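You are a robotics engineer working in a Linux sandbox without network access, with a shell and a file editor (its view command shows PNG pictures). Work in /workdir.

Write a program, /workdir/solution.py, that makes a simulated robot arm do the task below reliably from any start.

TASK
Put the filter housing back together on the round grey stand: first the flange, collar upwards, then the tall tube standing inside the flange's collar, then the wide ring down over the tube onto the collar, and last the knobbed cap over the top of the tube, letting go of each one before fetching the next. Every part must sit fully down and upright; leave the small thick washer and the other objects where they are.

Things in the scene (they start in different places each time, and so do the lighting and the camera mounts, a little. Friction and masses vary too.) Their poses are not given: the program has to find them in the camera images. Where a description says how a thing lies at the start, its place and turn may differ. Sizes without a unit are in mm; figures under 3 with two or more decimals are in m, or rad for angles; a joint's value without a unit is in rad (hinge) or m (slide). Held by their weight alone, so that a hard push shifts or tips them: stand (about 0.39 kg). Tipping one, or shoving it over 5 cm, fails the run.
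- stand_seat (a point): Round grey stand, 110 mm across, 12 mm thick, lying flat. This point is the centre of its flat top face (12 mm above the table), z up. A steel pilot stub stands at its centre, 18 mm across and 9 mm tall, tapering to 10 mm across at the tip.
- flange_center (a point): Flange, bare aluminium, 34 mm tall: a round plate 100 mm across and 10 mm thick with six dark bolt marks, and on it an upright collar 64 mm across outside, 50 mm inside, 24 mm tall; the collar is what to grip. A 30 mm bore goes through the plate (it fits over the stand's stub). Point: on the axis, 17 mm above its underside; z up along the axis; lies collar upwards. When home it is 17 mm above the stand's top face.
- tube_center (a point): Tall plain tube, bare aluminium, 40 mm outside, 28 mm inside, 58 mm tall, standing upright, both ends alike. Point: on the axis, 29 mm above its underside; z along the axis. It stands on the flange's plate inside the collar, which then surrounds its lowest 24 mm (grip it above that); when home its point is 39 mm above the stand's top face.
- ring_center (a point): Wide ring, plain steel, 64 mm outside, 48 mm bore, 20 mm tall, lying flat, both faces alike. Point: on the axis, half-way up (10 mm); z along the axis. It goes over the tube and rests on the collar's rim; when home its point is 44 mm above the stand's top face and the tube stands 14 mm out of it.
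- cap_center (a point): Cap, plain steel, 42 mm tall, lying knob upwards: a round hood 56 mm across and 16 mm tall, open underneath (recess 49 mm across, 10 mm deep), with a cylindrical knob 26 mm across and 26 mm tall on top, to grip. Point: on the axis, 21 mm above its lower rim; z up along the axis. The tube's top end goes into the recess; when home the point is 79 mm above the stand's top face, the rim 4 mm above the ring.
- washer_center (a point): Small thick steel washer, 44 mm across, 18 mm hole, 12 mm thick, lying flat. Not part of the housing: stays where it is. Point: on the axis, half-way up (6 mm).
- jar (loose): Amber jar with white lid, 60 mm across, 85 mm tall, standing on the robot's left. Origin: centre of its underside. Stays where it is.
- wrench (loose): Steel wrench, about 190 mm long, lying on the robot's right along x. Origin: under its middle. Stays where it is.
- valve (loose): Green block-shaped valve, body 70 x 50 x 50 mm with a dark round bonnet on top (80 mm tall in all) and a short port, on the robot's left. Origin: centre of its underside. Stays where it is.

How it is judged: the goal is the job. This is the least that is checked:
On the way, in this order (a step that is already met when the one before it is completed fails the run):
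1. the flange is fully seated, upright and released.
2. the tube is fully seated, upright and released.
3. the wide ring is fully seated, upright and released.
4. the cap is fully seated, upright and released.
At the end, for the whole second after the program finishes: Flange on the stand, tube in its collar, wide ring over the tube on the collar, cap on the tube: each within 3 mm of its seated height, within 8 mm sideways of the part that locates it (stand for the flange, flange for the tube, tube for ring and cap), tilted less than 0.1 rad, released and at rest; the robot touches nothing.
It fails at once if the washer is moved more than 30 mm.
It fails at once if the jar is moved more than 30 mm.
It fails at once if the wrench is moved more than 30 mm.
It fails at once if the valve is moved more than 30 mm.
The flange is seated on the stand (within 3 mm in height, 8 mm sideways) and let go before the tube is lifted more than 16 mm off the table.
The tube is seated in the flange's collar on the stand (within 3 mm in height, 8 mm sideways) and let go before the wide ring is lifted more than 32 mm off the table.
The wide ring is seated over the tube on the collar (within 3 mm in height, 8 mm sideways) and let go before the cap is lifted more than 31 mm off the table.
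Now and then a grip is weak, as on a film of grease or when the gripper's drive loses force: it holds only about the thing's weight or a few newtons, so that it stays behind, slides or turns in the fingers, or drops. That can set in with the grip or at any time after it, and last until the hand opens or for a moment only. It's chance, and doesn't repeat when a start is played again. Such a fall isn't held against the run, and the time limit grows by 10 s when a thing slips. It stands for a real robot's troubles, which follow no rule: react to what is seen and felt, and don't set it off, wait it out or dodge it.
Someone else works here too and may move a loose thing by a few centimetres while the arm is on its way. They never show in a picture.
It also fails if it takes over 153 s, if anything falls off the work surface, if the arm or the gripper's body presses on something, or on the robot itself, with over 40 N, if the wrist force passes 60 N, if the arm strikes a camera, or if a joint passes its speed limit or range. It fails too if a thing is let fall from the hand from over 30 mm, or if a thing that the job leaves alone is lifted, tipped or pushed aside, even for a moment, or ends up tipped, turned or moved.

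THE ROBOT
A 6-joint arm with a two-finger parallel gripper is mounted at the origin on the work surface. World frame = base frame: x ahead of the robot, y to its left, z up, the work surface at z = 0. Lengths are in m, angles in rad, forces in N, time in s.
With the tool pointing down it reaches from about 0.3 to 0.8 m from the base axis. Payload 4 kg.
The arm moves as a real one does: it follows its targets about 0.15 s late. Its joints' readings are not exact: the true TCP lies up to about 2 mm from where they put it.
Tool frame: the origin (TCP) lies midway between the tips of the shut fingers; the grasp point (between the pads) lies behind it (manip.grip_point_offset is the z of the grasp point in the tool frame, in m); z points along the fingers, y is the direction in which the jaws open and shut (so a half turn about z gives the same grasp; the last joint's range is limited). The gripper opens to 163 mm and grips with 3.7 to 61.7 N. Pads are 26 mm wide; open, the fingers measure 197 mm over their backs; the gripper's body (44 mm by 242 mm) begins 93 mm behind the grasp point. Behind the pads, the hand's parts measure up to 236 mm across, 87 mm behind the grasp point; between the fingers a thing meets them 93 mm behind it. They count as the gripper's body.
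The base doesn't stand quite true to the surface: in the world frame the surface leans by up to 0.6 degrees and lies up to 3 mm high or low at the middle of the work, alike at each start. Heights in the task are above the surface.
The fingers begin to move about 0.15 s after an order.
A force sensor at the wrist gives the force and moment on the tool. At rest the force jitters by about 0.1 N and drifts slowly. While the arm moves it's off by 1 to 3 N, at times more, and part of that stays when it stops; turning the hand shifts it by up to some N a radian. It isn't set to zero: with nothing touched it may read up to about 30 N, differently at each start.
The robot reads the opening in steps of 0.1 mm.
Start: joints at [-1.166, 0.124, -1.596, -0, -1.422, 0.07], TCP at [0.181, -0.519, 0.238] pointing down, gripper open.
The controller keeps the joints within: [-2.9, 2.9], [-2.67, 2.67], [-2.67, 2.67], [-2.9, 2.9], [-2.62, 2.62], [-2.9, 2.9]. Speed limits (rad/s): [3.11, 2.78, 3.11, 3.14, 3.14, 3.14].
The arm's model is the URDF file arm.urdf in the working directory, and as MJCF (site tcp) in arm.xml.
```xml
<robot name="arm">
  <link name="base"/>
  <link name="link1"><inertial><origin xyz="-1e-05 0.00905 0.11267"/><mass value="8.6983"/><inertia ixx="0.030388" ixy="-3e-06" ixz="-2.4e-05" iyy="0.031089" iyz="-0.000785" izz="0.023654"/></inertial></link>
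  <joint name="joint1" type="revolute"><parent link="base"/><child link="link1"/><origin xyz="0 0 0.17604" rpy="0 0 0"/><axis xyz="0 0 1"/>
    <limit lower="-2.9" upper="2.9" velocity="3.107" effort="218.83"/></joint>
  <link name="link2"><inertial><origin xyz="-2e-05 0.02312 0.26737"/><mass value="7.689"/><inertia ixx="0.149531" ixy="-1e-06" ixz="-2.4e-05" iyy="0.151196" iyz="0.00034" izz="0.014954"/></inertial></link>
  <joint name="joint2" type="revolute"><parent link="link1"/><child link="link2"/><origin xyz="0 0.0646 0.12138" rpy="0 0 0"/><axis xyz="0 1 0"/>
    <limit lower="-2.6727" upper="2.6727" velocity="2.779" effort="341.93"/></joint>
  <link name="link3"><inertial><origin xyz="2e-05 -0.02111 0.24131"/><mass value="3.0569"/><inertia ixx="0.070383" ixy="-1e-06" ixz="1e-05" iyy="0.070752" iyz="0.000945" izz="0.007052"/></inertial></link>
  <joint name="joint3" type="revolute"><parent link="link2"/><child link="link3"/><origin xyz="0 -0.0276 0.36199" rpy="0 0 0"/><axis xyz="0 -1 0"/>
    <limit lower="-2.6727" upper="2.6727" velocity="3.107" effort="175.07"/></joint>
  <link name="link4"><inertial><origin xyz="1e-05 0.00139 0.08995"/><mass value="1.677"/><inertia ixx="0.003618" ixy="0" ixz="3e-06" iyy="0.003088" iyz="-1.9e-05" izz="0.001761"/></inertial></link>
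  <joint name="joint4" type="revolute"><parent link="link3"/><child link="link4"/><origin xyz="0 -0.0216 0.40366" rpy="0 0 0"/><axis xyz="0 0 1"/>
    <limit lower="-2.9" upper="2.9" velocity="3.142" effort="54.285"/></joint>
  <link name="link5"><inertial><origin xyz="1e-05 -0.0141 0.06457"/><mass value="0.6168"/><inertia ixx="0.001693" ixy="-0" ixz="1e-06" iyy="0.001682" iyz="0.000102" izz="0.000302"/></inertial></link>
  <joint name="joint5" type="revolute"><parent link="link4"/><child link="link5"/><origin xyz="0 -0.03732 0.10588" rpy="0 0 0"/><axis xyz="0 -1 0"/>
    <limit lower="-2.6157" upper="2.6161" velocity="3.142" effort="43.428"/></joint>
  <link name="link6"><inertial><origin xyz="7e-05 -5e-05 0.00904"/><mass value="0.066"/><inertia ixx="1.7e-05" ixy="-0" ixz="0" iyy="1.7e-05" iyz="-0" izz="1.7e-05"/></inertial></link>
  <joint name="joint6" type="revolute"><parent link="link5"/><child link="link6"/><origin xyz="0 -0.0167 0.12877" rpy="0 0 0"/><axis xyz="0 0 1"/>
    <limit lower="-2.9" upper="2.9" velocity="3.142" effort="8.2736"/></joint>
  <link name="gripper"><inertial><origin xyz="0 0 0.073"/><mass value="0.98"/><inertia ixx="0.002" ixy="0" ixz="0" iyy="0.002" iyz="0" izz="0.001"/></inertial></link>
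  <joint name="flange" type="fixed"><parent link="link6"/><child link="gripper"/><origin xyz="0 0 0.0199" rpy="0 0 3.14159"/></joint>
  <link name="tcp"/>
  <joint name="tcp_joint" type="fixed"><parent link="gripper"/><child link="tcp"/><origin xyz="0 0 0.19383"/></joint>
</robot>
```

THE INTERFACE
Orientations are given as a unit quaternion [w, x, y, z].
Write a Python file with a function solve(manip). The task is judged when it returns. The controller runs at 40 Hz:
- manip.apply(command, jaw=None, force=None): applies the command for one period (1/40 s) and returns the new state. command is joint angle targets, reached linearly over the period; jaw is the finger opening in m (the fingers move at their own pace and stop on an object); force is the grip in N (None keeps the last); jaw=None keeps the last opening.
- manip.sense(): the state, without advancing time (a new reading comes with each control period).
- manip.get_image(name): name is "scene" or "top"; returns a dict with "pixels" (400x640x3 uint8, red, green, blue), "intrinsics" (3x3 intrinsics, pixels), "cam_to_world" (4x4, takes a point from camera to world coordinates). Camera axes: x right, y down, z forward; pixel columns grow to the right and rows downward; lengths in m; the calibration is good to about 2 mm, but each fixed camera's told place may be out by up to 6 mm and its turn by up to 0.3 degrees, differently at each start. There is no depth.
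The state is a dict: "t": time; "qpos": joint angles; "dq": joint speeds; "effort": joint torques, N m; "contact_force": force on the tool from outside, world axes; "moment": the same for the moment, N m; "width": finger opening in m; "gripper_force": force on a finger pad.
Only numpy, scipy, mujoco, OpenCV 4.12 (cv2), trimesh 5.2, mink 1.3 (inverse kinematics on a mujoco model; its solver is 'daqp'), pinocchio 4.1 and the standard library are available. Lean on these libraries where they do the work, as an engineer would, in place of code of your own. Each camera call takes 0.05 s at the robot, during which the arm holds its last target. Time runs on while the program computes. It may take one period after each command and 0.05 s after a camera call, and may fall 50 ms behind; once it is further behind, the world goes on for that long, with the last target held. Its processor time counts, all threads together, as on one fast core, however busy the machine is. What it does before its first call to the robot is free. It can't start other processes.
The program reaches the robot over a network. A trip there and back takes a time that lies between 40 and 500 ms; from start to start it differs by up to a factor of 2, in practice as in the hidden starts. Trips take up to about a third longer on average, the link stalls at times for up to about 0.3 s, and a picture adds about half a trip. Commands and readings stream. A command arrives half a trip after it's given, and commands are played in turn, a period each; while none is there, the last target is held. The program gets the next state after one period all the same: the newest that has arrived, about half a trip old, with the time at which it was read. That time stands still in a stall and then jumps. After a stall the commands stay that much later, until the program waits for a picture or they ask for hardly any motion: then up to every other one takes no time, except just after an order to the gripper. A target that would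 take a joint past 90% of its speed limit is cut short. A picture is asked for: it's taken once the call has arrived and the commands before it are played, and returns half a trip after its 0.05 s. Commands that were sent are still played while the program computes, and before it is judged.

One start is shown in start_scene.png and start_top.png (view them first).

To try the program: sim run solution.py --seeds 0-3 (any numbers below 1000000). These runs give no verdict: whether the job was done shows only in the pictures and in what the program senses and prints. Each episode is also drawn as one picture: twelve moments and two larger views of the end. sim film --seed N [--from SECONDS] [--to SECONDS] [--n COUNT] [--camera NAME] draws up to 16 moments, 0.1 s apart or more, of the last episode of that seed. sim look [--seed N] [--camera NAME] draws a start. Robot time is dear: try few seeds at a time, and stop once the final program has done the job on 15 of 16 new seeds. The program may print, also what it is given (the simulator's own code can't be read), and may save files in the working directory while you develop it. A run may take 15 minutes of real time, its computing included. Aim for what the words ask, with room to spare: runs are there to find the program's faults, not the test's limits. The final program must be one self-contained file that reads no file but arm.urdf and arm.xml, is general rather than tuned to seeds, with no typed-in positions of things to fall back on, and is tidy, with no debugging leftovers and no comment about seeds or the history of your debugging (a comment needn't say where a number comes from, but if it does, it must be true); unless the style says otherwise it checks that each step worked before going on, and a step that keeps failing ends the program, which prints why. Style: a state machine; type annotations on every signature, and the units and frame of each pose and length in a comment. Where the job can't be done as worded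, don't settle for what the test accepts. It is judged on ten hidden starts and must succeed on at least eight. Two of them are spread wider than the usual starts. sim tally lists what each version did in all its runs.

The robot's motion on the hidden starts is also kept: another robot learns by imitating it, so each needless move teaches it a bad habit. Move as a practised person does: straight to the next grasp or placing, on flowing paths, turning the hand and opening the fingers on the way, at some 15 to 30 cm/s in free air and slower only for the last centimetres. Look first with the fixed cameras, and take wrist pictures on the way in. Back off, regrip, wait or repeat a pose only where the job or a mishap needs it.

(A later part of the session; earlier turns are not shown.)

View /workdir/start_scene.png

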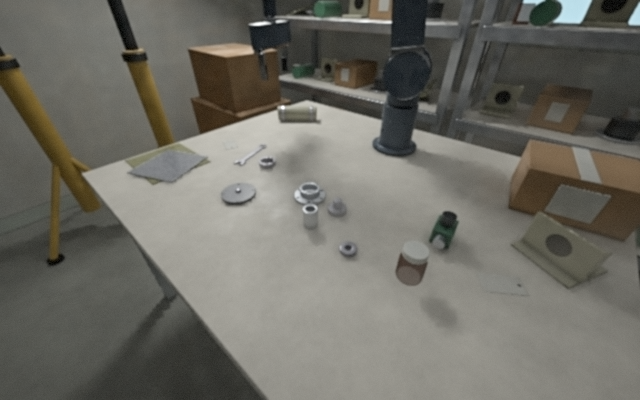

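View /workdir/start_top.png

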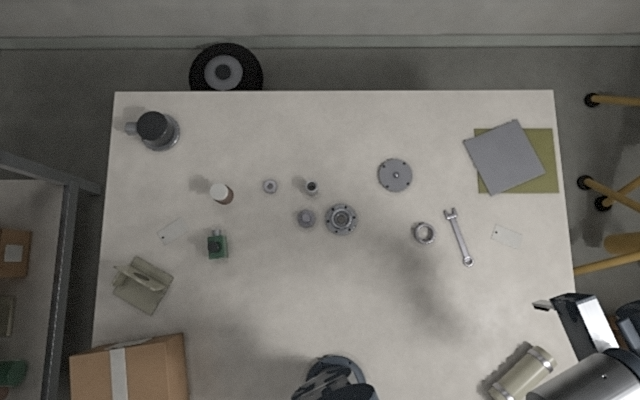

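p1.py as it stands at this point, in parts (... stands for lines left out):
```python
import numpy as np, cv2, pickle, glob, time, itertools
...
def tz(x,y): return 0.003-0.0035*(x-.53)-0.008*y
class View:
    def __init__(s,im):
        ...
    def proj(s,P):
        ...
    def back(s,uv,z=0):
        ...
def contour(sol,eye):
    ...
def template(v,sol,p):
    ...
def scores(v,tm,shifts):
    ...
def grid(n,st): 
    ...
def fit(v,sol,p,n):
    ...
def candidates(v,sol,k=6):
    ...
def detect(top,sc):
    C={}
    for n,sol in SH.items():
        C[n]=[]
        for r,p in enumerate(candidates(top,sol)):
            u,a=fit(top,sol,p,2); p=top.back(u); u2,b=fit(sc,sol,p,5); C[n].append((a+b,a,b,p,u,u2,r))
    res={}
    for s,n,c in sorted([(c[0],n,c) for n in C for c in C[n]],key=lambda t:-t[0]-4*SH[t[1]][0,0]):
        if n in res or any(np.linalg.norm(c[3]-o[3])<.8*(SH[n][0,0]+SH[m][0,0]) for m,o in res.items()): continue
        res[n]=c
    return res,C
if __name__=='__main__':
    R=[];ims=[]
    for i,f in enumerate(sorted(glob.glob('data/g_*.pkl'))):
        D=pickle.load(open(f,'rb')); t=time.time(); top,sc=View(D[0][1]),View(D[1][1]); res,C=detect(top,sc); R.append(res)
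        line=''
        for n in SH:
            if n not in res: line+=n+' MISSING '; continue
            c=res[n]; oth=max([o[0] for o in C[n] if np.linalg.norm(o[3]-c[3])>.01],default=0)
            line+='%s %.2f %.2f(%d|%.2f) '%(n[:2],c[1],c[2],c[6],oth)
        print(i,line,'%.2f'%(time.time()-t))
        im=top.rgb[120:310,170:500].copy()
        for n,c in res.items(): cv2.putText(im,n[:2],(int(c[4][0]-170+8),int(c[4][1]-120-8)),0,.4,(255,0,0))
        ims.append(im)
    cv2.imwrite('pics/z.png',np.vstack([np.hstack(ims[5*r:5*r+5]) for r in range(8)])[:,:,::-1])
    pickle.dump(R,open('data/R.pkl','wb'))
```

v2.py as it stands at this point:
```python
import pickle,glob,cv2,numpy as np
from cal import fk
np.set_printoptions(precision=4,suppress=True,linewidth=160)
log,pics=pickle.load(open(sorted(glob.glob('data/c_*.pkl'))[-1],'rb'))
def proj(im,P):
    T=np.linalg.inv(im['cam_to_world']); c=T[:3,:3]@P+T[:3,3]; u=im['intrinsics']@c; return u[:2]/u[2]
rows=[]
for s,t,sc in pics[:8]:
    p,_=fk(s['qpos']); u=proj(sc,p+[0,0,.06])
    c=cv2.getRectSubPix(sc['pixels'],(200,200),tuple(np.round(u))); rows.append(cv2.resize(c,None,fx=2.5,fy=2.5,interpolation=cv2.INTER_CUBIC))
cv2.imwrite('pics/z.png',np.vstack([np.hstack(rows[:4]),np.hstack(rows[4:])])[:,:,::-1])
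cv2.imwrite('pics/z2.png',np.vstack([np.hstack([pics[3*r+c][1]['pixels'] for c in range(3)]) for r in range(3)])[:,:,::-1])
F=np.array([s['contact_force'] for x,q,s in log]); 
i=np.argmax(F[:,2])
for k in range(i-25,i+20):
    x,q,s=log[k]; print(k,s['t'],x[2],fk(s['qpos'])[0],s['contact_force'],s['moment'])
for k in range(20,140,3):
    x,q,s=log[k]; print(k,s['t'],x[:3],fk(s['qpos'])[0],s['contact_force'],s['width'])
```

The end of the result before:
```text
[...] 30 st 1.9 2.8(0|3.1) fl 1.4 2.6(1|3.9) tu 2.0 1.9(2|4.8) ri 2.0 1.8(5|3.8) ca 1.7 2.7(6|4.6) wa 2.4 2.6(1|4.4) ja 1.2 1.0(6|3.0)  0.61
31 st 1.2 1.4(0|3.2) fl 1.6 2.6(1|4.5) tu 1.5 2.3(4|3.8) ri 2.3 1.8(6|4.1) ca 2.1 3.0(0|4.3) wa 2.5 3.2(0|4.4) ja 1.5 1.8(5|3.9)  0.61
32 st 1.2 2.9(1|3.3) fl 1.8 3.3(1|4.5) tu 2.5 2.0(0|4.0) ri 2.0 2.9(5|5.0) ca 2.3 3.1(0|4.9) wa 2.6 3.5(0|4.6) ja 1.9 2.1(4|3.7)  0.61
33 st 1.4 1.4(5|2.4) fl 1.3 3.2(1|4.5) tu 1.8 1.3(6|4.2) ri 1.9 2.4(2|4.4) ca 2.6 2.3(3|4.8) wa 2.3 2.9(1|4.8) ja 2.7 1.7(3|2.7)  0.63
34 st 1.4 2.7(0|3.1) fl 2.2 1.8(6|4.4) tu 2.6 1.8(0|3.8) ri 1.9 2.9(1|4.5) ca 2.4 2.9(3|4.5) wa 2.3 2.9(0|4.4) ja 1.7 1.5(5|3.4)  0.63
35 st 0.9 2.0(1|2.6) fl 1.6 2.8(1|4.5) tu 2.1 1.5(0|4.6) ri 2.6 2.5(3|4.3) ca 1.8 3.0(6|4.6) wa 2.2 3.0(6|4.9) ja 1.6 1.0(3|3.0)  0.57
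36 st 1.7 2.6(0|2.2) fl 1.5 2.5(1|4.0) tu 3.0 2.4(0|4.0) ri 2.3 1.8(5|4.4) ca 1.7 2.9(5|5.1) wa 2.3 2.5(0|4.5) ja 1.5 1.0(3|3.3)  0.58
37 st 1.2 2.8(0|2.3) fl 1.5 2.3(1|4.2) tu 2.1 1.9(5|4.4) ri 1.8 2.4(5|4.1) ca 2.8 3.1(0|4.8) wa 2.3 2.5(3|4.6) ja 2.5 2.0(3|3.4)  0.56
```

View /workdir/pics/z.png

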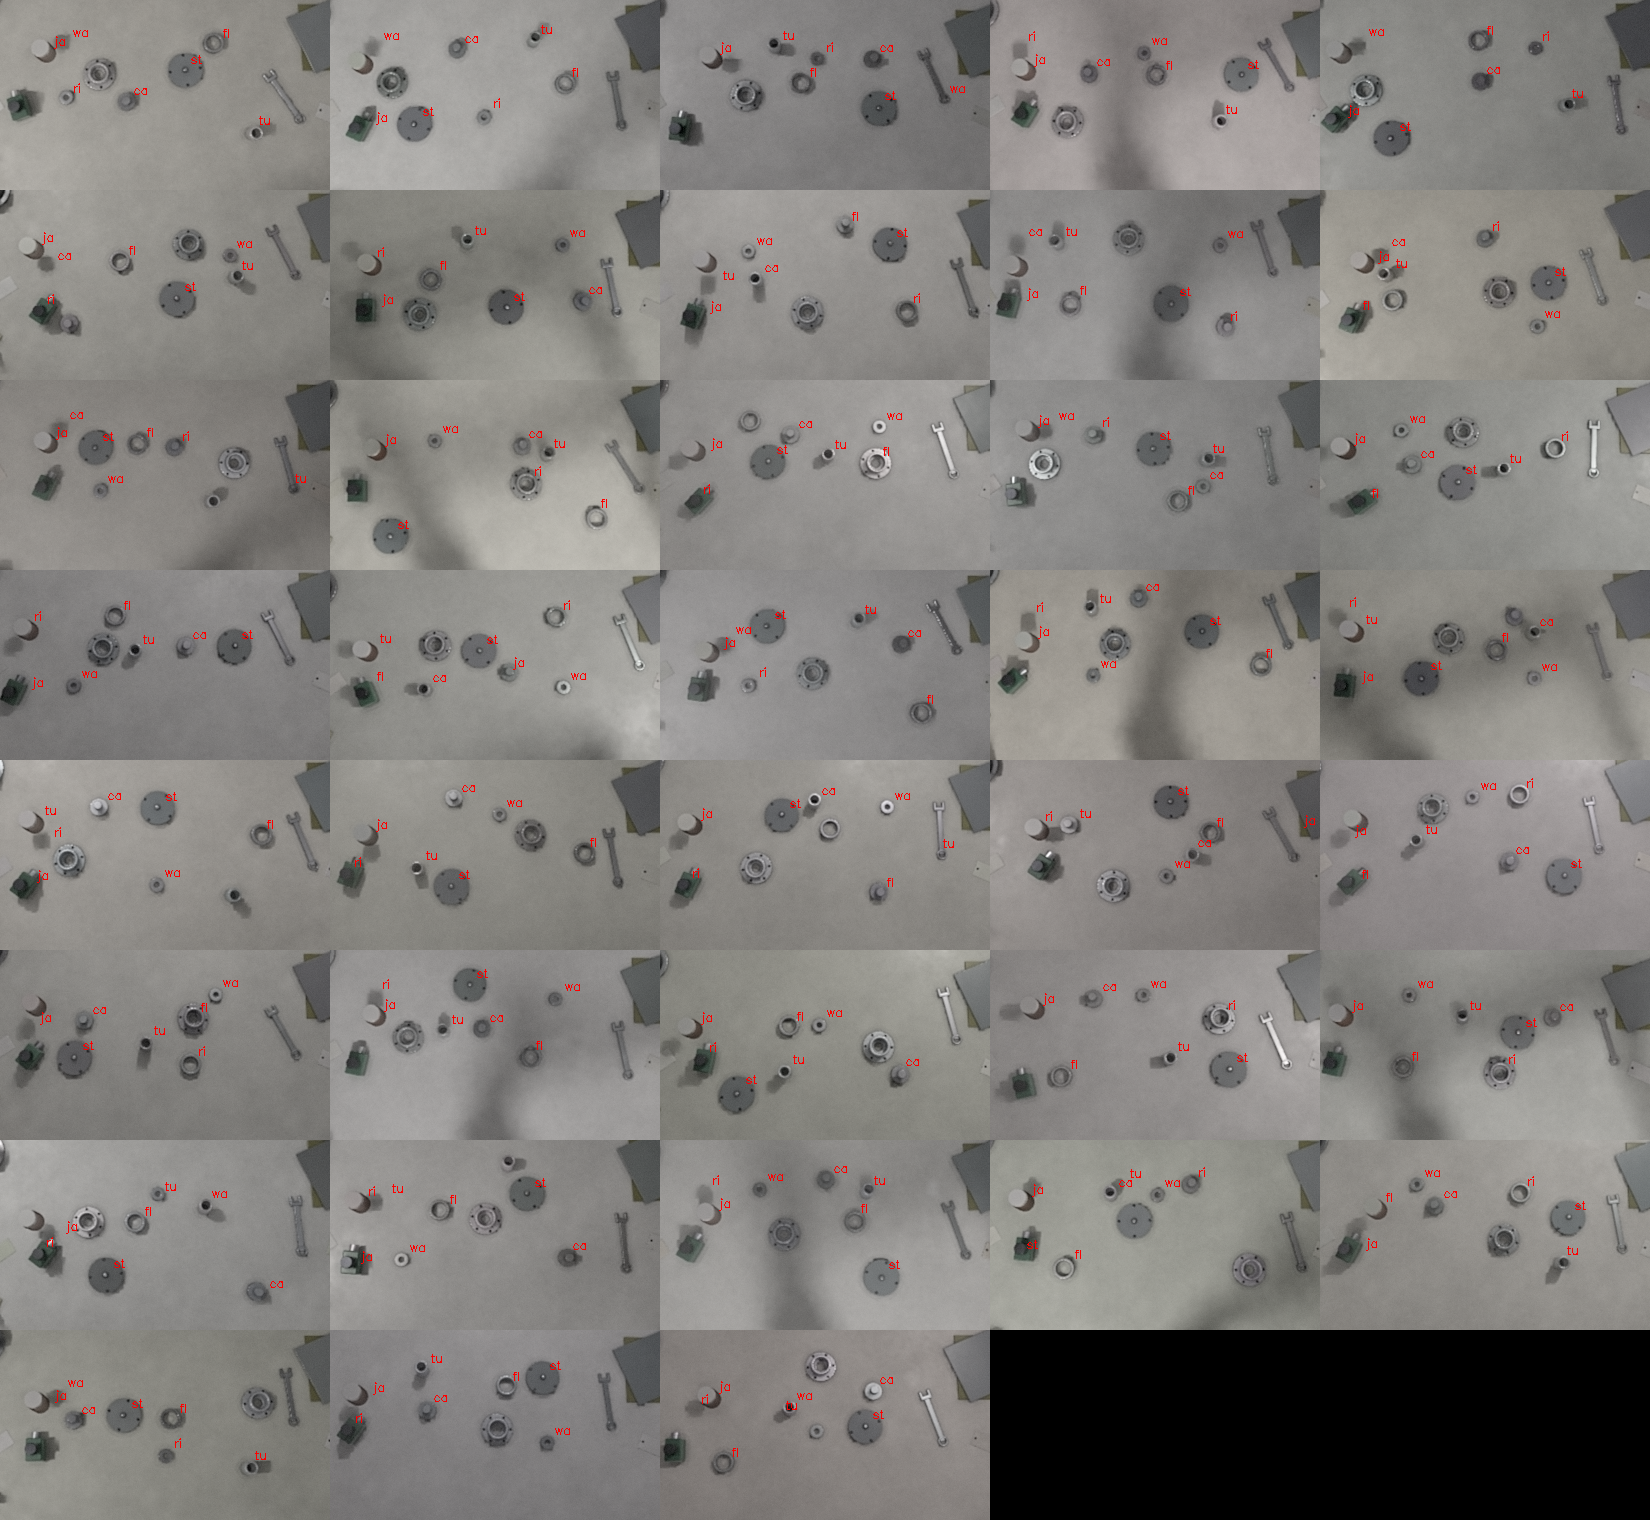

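```bash
cd /workdir; sed -i 's/^    cv2.imwrite/    ims+=[0*im]*2\n    cv2.imwrite/' p1.py; OPENBLAS_NUM_THREADS=1 python p1.py >/dev/null; cat > v3.py <<'E'
from p1 import *
R=pickle.load(open('data/R.pkl','rb')); fs=sorted(glob.glob('data/g_*.pkl')); rows=[]
for n in list(SH)[:6]:
  for c in (0,1):
    row=[]
    for i in range(20,32):
        D=pickle.load(open(fs[i],'rb')); v=View(D[c][1]); p=R[i][n][3]; u=v.proj(p+[0,0,SH[n][-1,3]/2]); w=44 if n in('stand','flange') else 32
        row.append(cv2.resize(cv2.getRectSubPix(v.rgb,(w,w),tuple(np.round(u)+.5)),(160,160),interpolation=cv2.INTER_CUBIC))
    rows.append(np.hstack(row))
cv2.imwrite('pics/z2.png',cv2.convertScaleAbs(np.vstack(rows)[:,:,::-1],alpha=1.4))
E
python v3.py
```

View /workdir/pics/z.png

View /workdir/pics/z2.png

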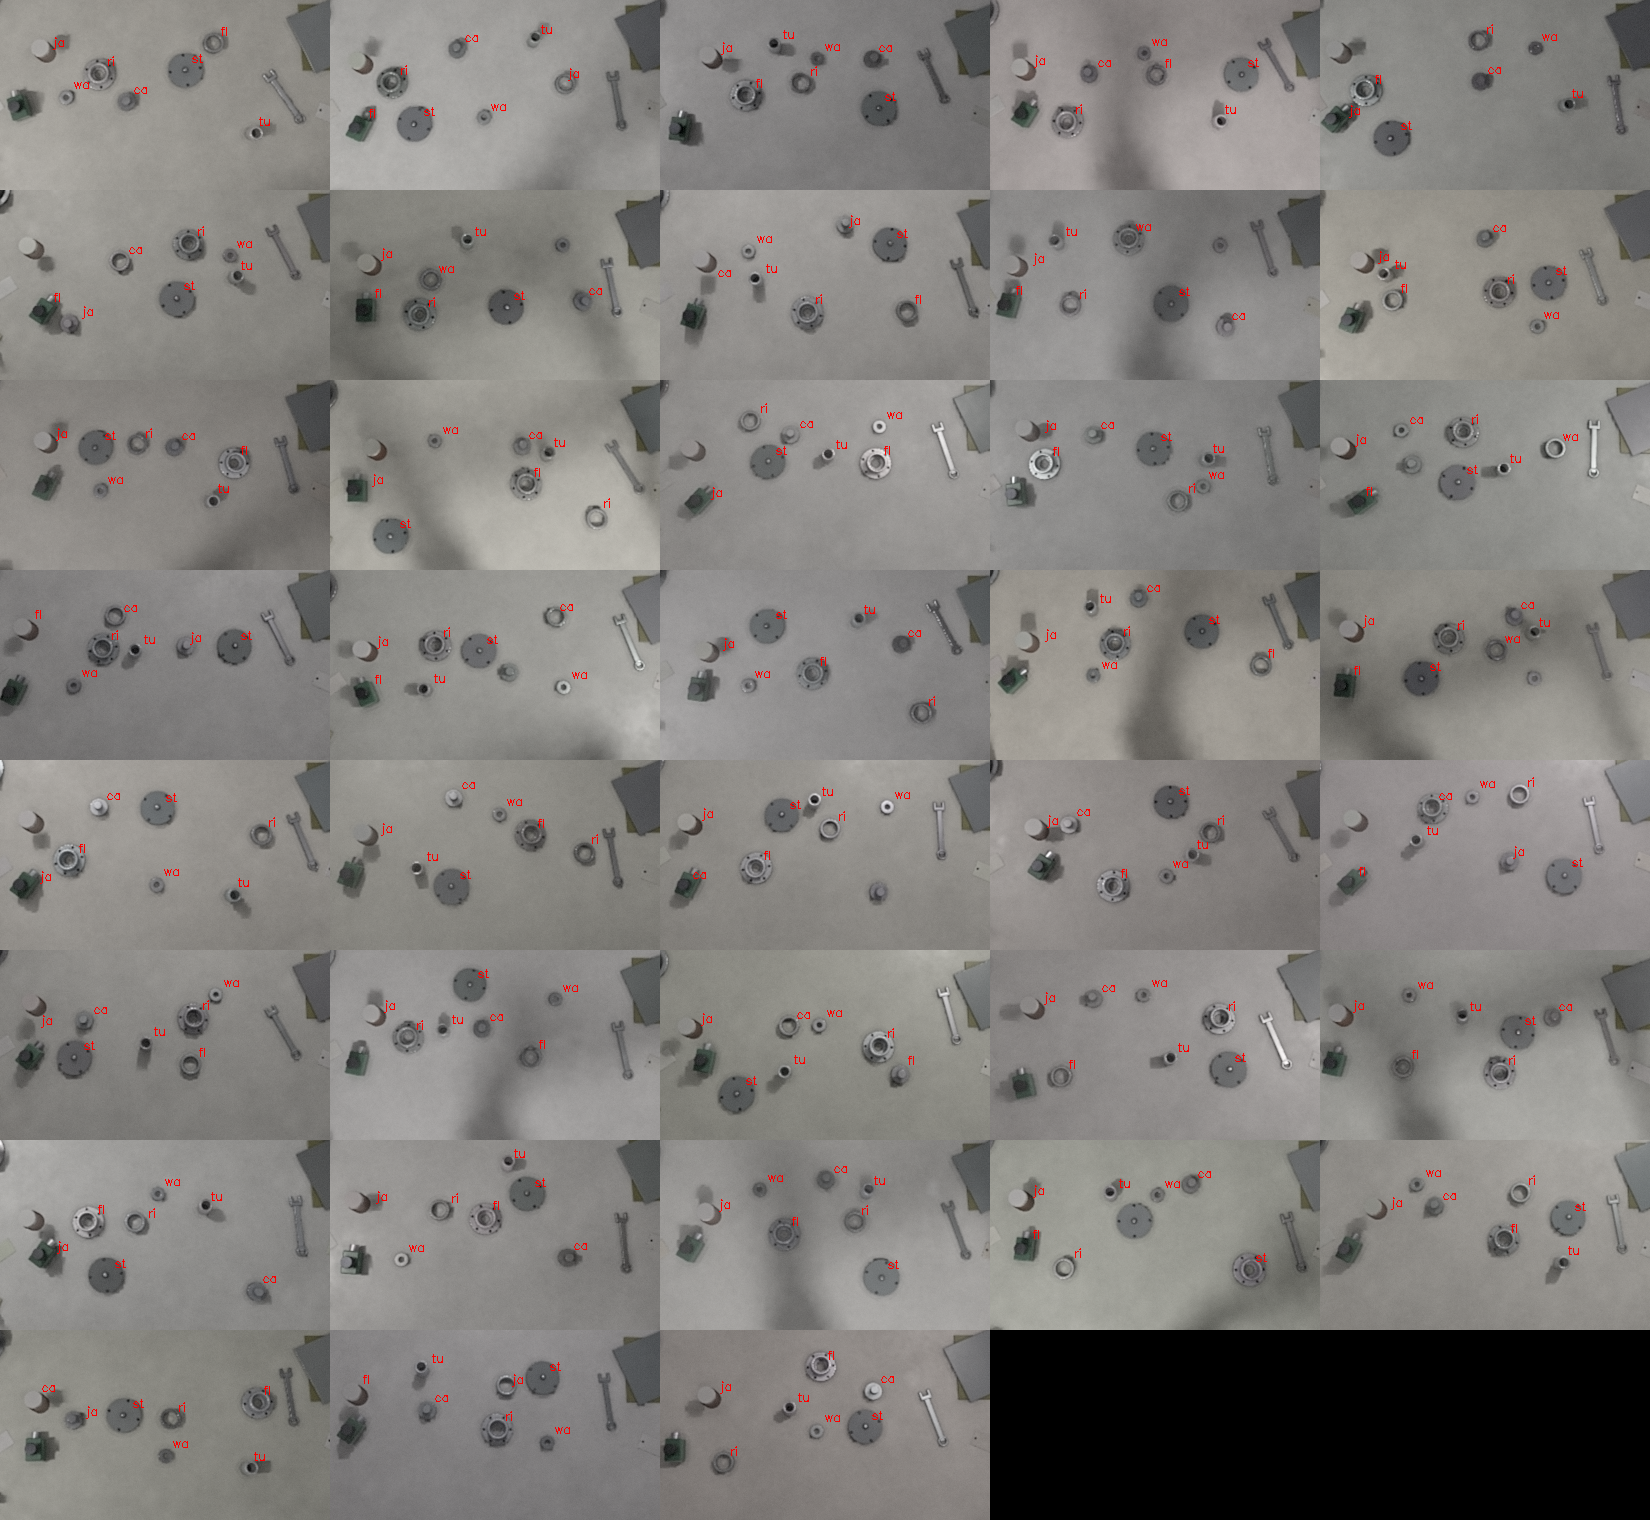

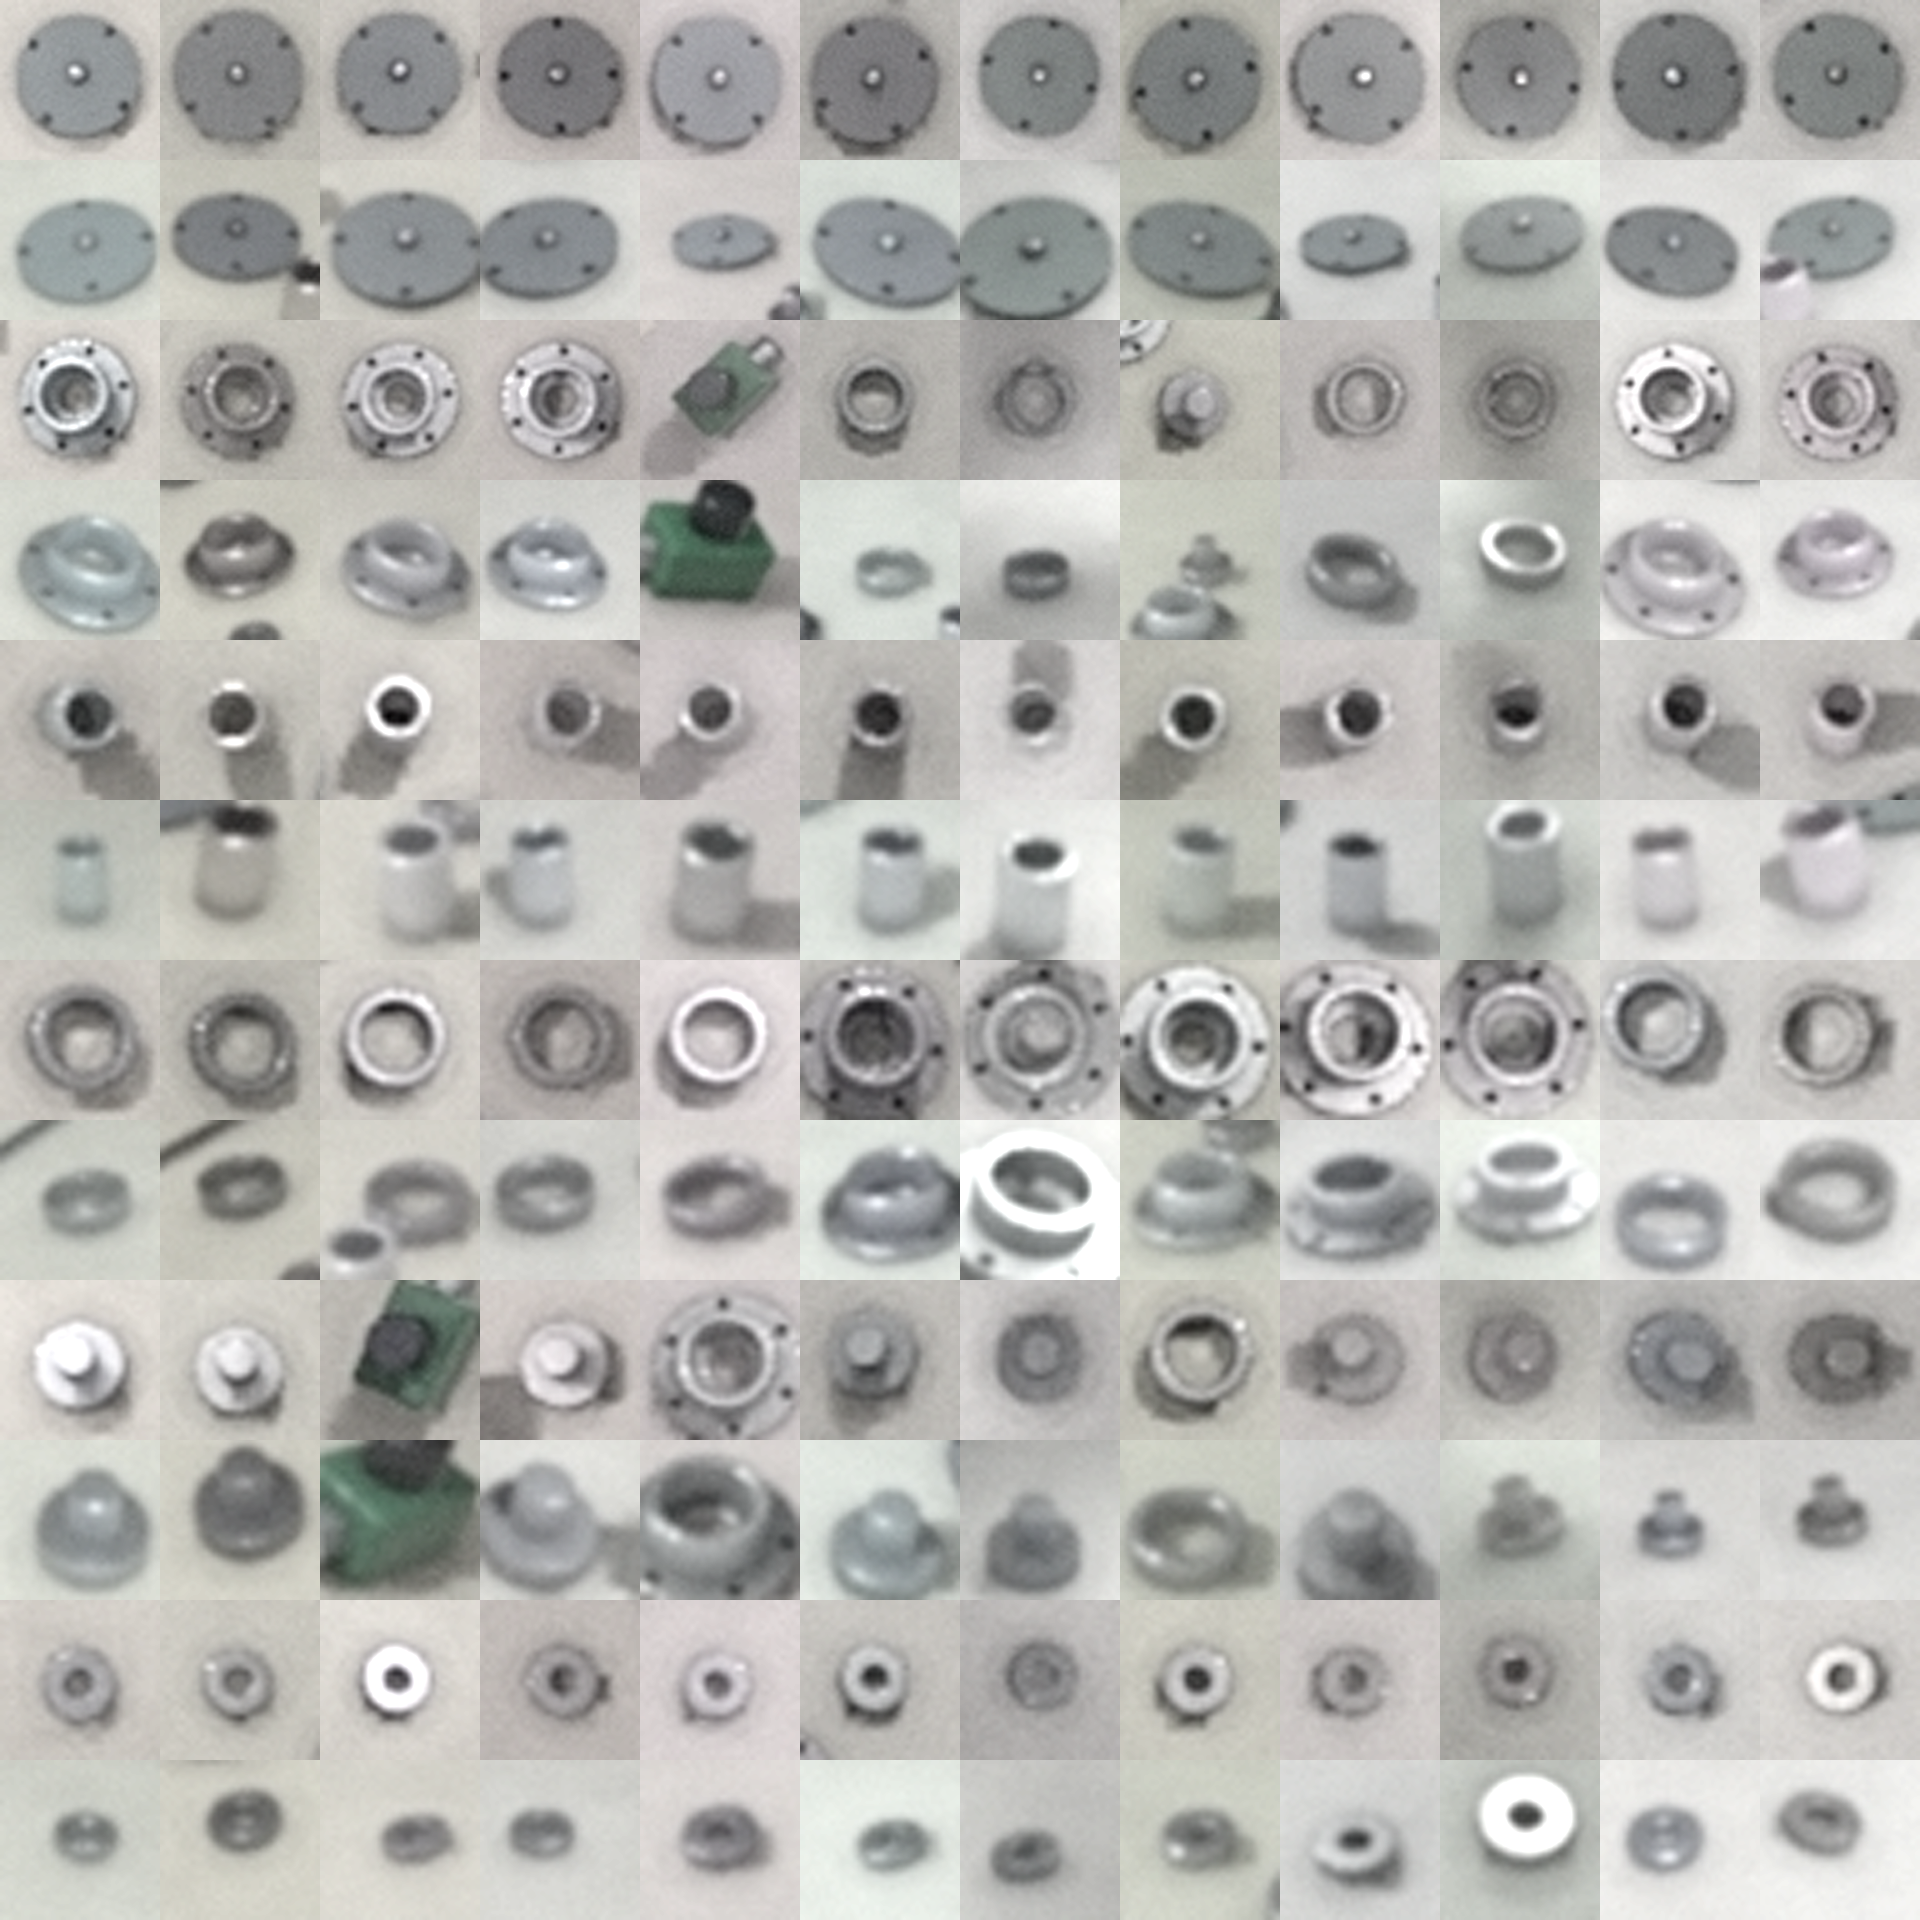

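```bash
cd /workdir; cat > p3.py <<'E'
from p1 import *
import sys
SS=3
P=dict(BEV=.0015,RID=.02,HP=1.6,bt=.55,bs=.9,wall=2,top=0,bev=1,pad=3,hal=0)
for a in sys.argv[1:]:
    if '=' in a: k,x=a.split('='); P[k]=eval(x)
def basis(v,sol,p,blur):
    pad=P['pad']+4
    R=sol[:,0].max(); a=np.linspace(0,6.28,16); ring=np.c_[R*np.cos(a),R*np.sin(a),0*a]
    u=v.proj(np.vstack([ring+p]+[ring*s[0]/R+p+[0,0,s[3]] for s in sol])); lo=np.floor(u.min(0)).astype(int)-pad; hi=np.ceil(u.max(0)).astype(int)+pad+1
    w,h=hi-lo
    X,Y=np.meshgrid(lo[0]+(np.arange(w*SS)+.5)/SS-.5,lo[1]+(np.arange(h*SS)+.5)/SS-.5)
    M=(v.T[:3,:3]@np.linalg.inv(v.K)); d=np.dstack([X,Y,np.ones_like(X)])@M.T; o=v.T[:3,3]-p
    s=((d[...,0]+1j*d[...,1])/d[...,2]); c=(o[0]+1j*o[1]-s*o[2])
    Z=np.zeros(X.shape,np.float32); L=np.zeros(X.shape,int); k=0; order=[2]
    A=abs(s)**2+1e-9; B=(c*s.conj()).real; C=abs(c)**2
    for ro,ri,z0,z1 in sol:
        k+=1; r=abs(c+s*z1); m=(r<ro)&(r>=ri)&(z1>Z); Z[m]=z1; L[m]=k; order.append(P['top'])
        for r,sg in((ro,1),(ri,-1)):
            if r==0: continue
            k+=1; D=B*B-A*(C-r*r); z=(-B+sg*np.sqrt(np.maximum(D,0)))/A; m=(D>0)&(z>z0)&(z<z1)&(z>Z); Z[m]=z[m]; L[m]=k; order.append(P['wall'])
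    xy=c+s*Z; r=abs(xy); e=(xy/(r+1e-9)).astype(np.complex64)
    if sol[0,1]>0: k+=1; L[(L==0)&(r<sol[0,1])]=k; order.append(P['top'])
    ch=[]
    def add(m,n):
        m=m.astype(np.float32); ch.append(m); q=m
        for _ in range(n): q=q*e*np.float32(.6); ch.extend([q.real,q.imag])
    for j,n in enumerate(order):
        if j and (L==j).sum()>SS*SS: add(L==j,n)
    if P['bev']>=0:
      for ro,ri,z0,z1 in sol:
        for rr in (ro,ri):
            if rr>0: add((L>0)&(np.hypot(r-rr,Z-z1)<P['BEV']),P['bev'])
    if P['hal']>=0: add((L==0)*np.exp(-(r-R)/.006),P['hal'])
    add(L>0,0)
    Bs=np.stack([cv2.resize(x.astype(np.float32),(w,h),interpolation=cv2.INTER_AREA) for x in ch],-1)
    m=cv2.dilate((Bs[...,-1]>.5).astype(np.uint8),cv2.getStructuringElement(cv2.MORPH_ELLIPSE,(2*P['pad']+1,)*2))>0
    Bs=cv2.GaussianBlur(Bs,(0,0),blur); Bs=Bs-cv2.GaussianBlur(Bs,(0,0),P['HP'])
    yy,xx=np.nonzero(m); return np.c_[xx,yy]+lo, Bs[m][:,:-1].astype(float)
def rfit(v,sol,p,n,blur):
    if not hasattr(v,'h'):
        g=np.sqrt(v.rgb.astype(np.float32).mean(2)); g=cv2.GaussianBlur(g,(0,0),.5); h=g-cv2.GaussianBlur(g,(0,0),P['HP']); v.h=h
    u,B=basis(v,sol,p,np.hypot(blur,.5)); G=B.T@B; Lc=np.linalg.cholesky(G+P['RID']*np.eye(len(G))); Q=np.linalg.solve(Lc,B.T).astype(np.float32)
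    s=np.zeros(2)
    for Gd in (grid(n,1.),grid(2,.33),grid(2,.1)):
        I=cv2.remap(v.h,(u[None]+(Gd+s)[:,None]).astype(np.float32),None,cv2.INTER_CUBIC)
        tot=(I*I).sum(1)+len(u)*.03**2; ex=((I@Q.T)**2).sum(1); sc=ex/tot
        s=s+Gd[sc.argmax()]
    return v.proj(p)+s,sc.max()
def detect(top,sc):
    C={}
    for n,sol in SH.items():
        C[n]=[]
        for r,p in enumerate(candidates(top,sol,10)):
            u,a=rfit(top,sol,p,1,P['bt']); p=top.back(u); u2,b=rfit(sc,sol,p,4,P['bs']); 
            ea=fit(top,sol,p,0)[1]; eb=fit(sc,sol,sc.back(u2),0)[1]
            C[n].append((a,b,ea,eb,p,u,u2,r))
    return C
if __name__=='__main__':
    R=[]
    for i,f in enumerate(sorted(glob.glob('data/g_*.pkl'))):
        D=pickle.load(open(f,'rb')); top,sc=View(D[0][1]),View(D[1][1]); R.append(detect(top,sc))
    pickle.dump(R,open('data/C.pkl','wb'))
E
OPENBLAS_NUM_THREADS=1 python p3.py; cat > a3.py <<'E'
from p1 import *
CS=pickle.load(open('data/C.pkl','rb')); ims=[]; R=[]
for i,f in enumerate(sorted(glob.glob('data/g_*.pkl'))):
    D=pickle.load(open(f,'rb')); top=View(D[0][1]); C=CS[i]; res={}; line=''
    sco=lambda c:sum(c[:4])
    for n in ['stand','flange','tube','ring','cap','washer','jar']:
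        L=sorted([c for c in C[n] if not any(np.linalg.norm(c[4]-o[4])<.8*(SH[n][0,0]+SH[m][0,0]) for m,o in res.items())],key=lambda c:-sco(c))
        c=res[n]=L[0]; oth=max([sco(o) for o in L if np.linalg.norm(o[4]-c[4])>.01],default=0)
        line+='%s %2d %2d %2d %2d %4d|'%(n[:2],*[100*x for x in c[:4]],100*(sco(c)-oth))
    print('%2d'%i,line); R.append(res)
    im=top.rgb[120:310,170:500].copy()
    for n,c in res.items(): cv2.putText(im,n[:2],(int(c[5][0]-170+8),int(c[5][1]-120-8)),0,.4,(255,0,0))
    ims.append(im)
ims+=[0*im]*2
cv2.imwrite('pics/z.png',np.vstack([np.hstack(ims[5*r:5*r+5]) for r in range(8)])[:,:,::-1]); pickle.dump(R,open('data/R.pkl','wb'))
E
python a3.py
```

View /workdir/pics/z.png

```text
 0 st 30 71 58 56   90|fl 46 57 46 38    8|tu 87 61 56 49  103|ri 51 65 56 46   46|ca 61 81 48 57   65|wa 80 76 51 60  105|ja 87 40 49 42   33|
 1 st 54 76 70 67  122|fl 60 60 63 51   35|tu 87 77 58 63  150|ri 54 78 57 56   50|ca 67 76 65 51   62|wa 63 84 55 59   56|ja 87 44 50 46   96|
 2 st 30 78 58 58   91|fl 59 58 44 34   10|tu 86 71 57 53   93|ri 58 52 53 39    0|ca 78 83 71 55  119|wa 53 60 36 34   17|ja 88 45 49 41   58|
 3 st 38 84 68 61   97|fl 49 82 46 64   53|tu 92 73 58 50   89|ri 37 86 54 61   49|ca 79 90 66 67  112|wa 81 85 62 53  118|ja 81 58 53 61  124|
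 4 st 58 78 73 66  159|fl 55 48 43 46   37|tu 83 70 53 62   61|ri 53 70 43 44    7|ca 57 71 61 43   69|wa 44 60 48 45   36|ja 25  8 43 26   27|
 5 st 33 73 60 58   74|fl 53 62 46 49    3|tu 81 83 60 70  127|ri 61 79 54 53   58|ca 57 75 41 48   50|wa 71 78 55 58   89|ja 87 48 50 24  127|
 6 st 54 86 76 63  150|fl 33 65 50 47   27|tu 85 93 56 65  136|ri 57 89 48 63   64|ca 82 83 47 27   52|wa 87 93 53 50  118|ja 82 45 55 47  152|
 7 st 48 78 65 60  118|fl 42 68 48 55    8|tu 88 70 49 64  112|ri 55 84 59 54   73|ca 75 78 36 51   69|wa 85 81 54 57  114|ja 46  4 37 22   28|
 8 st 49 81 70 59  125|fl 46 85 36 38    3|tu 77 93 55 69  147|ri 54 54 57 47   21|ca 67 82 50 41   59|wa 78 85 48 54   96|ja 85 49 49 56  165|
 9 st 35 78 65 57  104|fl 50 58 55 46   32|tu 81 53 59 46   75|ri 55 54 52 38    6|ca 57 60 57 31   40|wa 62 49 48 26    7|ja 38 24 33 43   25|
10 st 51 68 65 63  111|fl 48 67 51 49   23|tu 89 65 58 26   90|ri 49 70 54 57   51|ca 69 84 59 53   85|wa 73 76 46 52   89|ja 87 49 53 47   87|
11 st 45 77 71 67  124|fl 46 78 44 55    5|tu 84 88 60 68  129|ri 58 88 55 68   69|ca 69 78 58 48   51|wa 81 96 55 75  136|ja 84 50 51 44   88|
12 st 59 68 67 65  108|fl 63 80 51 64   71|tu 86 84 49 68  109|ri 72 55 54 59   39|ca 74 75 38 47   31|wa 95 86 74 62  149|ja 38 21 33 38   45|
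13 st 37 72 57 63  125|fl 67 45 61 35   22|tu 84 73 57 61  107|ri 56 70 47 47   23|ca 70 63 42 55   32|wa 82 80 50 58   90|ja 65 47 45 40   76|
14 st 32 76 52 61   87|fl 83 81 48 34   45|tu 87 74 58 37   86|ri 53 76 69 52   95|ca 64 65 38 43   12|wa 85 81 59 55  112|ja 82 44 58 44  114|
15 st 60 81 65 56  124|fl 47 52 47 48    3|tu 80 76 58 58  102|ri 70 62 52 56   43|ca 71 83 36 43   43|wa 71 82 58 58  109|ja 38 22 35 27   43|
16 st 39 77 66 64  113|fl 46 69 47 48   32|tu 82 85 57 64  115|ri 63 90 57 63  110|ca 57 70 42 39   17|wa 89 83 67 59  131|ja 85 44 58 39  146|
17 st 40 65 66 65  100|fl 55 65 42 35    4|tu 84 74 55 58  117|ri 62 51 56 45    9|ca 66 51 56 28    3|wa 73 75 50 53   82|ja 44 38 30 45   51|
18 st 47 80 74 64  142|fl 51 62 51 45   24|tu 82 81 57 44  110|ri 46 69 58 48   46|ca 76 83 59 38   80|wa 43 91 50 59   78|ja 86 48 52 48  119|
19 st 47 83 75 70  131|fl 46 80 51 59   31|tu 81 73 46 49   79|ri 55 85 45 57   84|ca 67 71 56 42   37|wa 78 93 53 50  111|ja 83 53 57 54  191|
20 st 49 67 64 58  108|fl 48 78 39 33    0|tu 81 80 60 64  120|ri 64 49 61 33   14|ca 83 80 46 52   72|wa 72 74 59 54   89|ja 21 10 36 24   11|
21 st 44 64 59 58   67|fl 53 67 52 58   36|tu 85 69 47 60   53|ri 54 85 56 52   65|ca 82 82 36 53   55|wa 77 81 52 52   77|ja 85 48 48 28   50|
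22 st 55 68 64 63  136|fl 79 37 49 31    3|tu 90 73 62 46   92|ri 49 74 49 43   20|ca 63 80 46 49   53|wa 50 52 52 38    5|ja 76 49 58 43  120|
23 st 42 69 67 64  116|fl 43 58 53 45   16|tu 80 68 51 61   59|ri 46 76 53 47   34|ca 79 51 48 54   33|wa 69 83 53 58   84|ja 75 35 53 45  102|
24 st 43 83 55 59  116|fl 85 64 46 36   42|tu 86 72 57 59   98|ri 57 47 58 47   45|ca 63 72 39 48   27|wa 86 78 49 63  107|ja 41 12 35 12   12|
25 st 38 65 62 60   88|fl 54 62 43 52   18|tu 80 74 57 66   98|ri 63 75 51 49   50|ca 79 61 38 52   30|wa 82 80 61 54  112|ja 45  3 37 12   13|
26 st 56 72 76 65  121|fl 52 82 53 64  100|tu 80 88 57 51  117|ri 44 84 47 62   37|ca 79 84 70 44  111|wa 79 88 51 60  114|ja 82 54 59 50  146|
27 st 32 71 58 58   89|fl 55 66 50 47   60|tu 91 74 63 48  108|ri 65 56 47 50   57|ca 67 68 36 39   22|wa 85 69 64 48   96|ja 85 44 50 44  120|
28 st 56 84 63 64  124|fl 56 78 44 55   81|tu 82 83 57 68  114|ri 64 63 50 56   73|ca 65 62 49 45   40|wa 78 91 50 56  114|ja 82 59 52 45  153|
29 st 42 80 63 61  110|fl 42 84 43 53   10|tu 84 88 61 52  122|ri 58 90 43 67   80|ca 70 79 53 32   34|wa 83 95 47 70  169|ja 84 34 53 32   62|
30 st 58 79 70 64  143|fl 59 59 43 30    5|tu 86 79 61 65  129|ri 59 43 58 40   15|ca 56 83 51 48   49|wa 68 72 61 49   63|ja 40  9 32 14    0|
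31 st 38 42 67 48   61|fl 59 62 38 34   14|tu 88 60 54 47   70|ri 43 54 48 51   15|ca 64 54 57 31   35|wa 51 68 30 43   33|ja 85 38 51 46   45|
32 st 46 87 60 64  122|fl 57 81 39 41   15|tu 85 79 52 54   93|ri 58 61 62 45   31|ca 74 81 59 49   73|wa 78 93 67 62  127|ja 84 59 56 42   53|
33 st 31 52 59 48   40|fl 47 74 51 54    1|tu 89 66 65 39  100|ri 72 79 59 66   86|ca 77 78 65 41   69|wa 75 80 56 58  116|ja 79 46 55 42   91|
34 st 53 80 59 63  126|fl 79 63 45 39   12|tu 77 67 51 57   81|ri 60 44 69 46   31|ca 72 70 50 52   68|wa 75 71 59 63  103|ja 48 51 37 37   89|
35 st 30 65 61 56   75|fl 52 65 41 42   14|tu 86 62 55 48   79|ri 40 73 50 54    9|ca 46 73 34 45   33|wa 59 74 51 51   58|ja 86 48 48 44  143|
36 st 61 78 65 60  121|fl 47 68 42 52   14|tu 90 73 47 65  121|ri 67 63 51 53   43|ca 61 83 37 64   75|wa 60 73 52 56   52|ja 44  6 38 22   22|
37 st 57 83 62 57  146|fl 57 59 47 45   45|tu 89 73 58 41   96|ri 63 62 54 49   29|ca 90 82 63 38   90|wa 82 75 59 48   80|ja 85 56 54 42  163|
```

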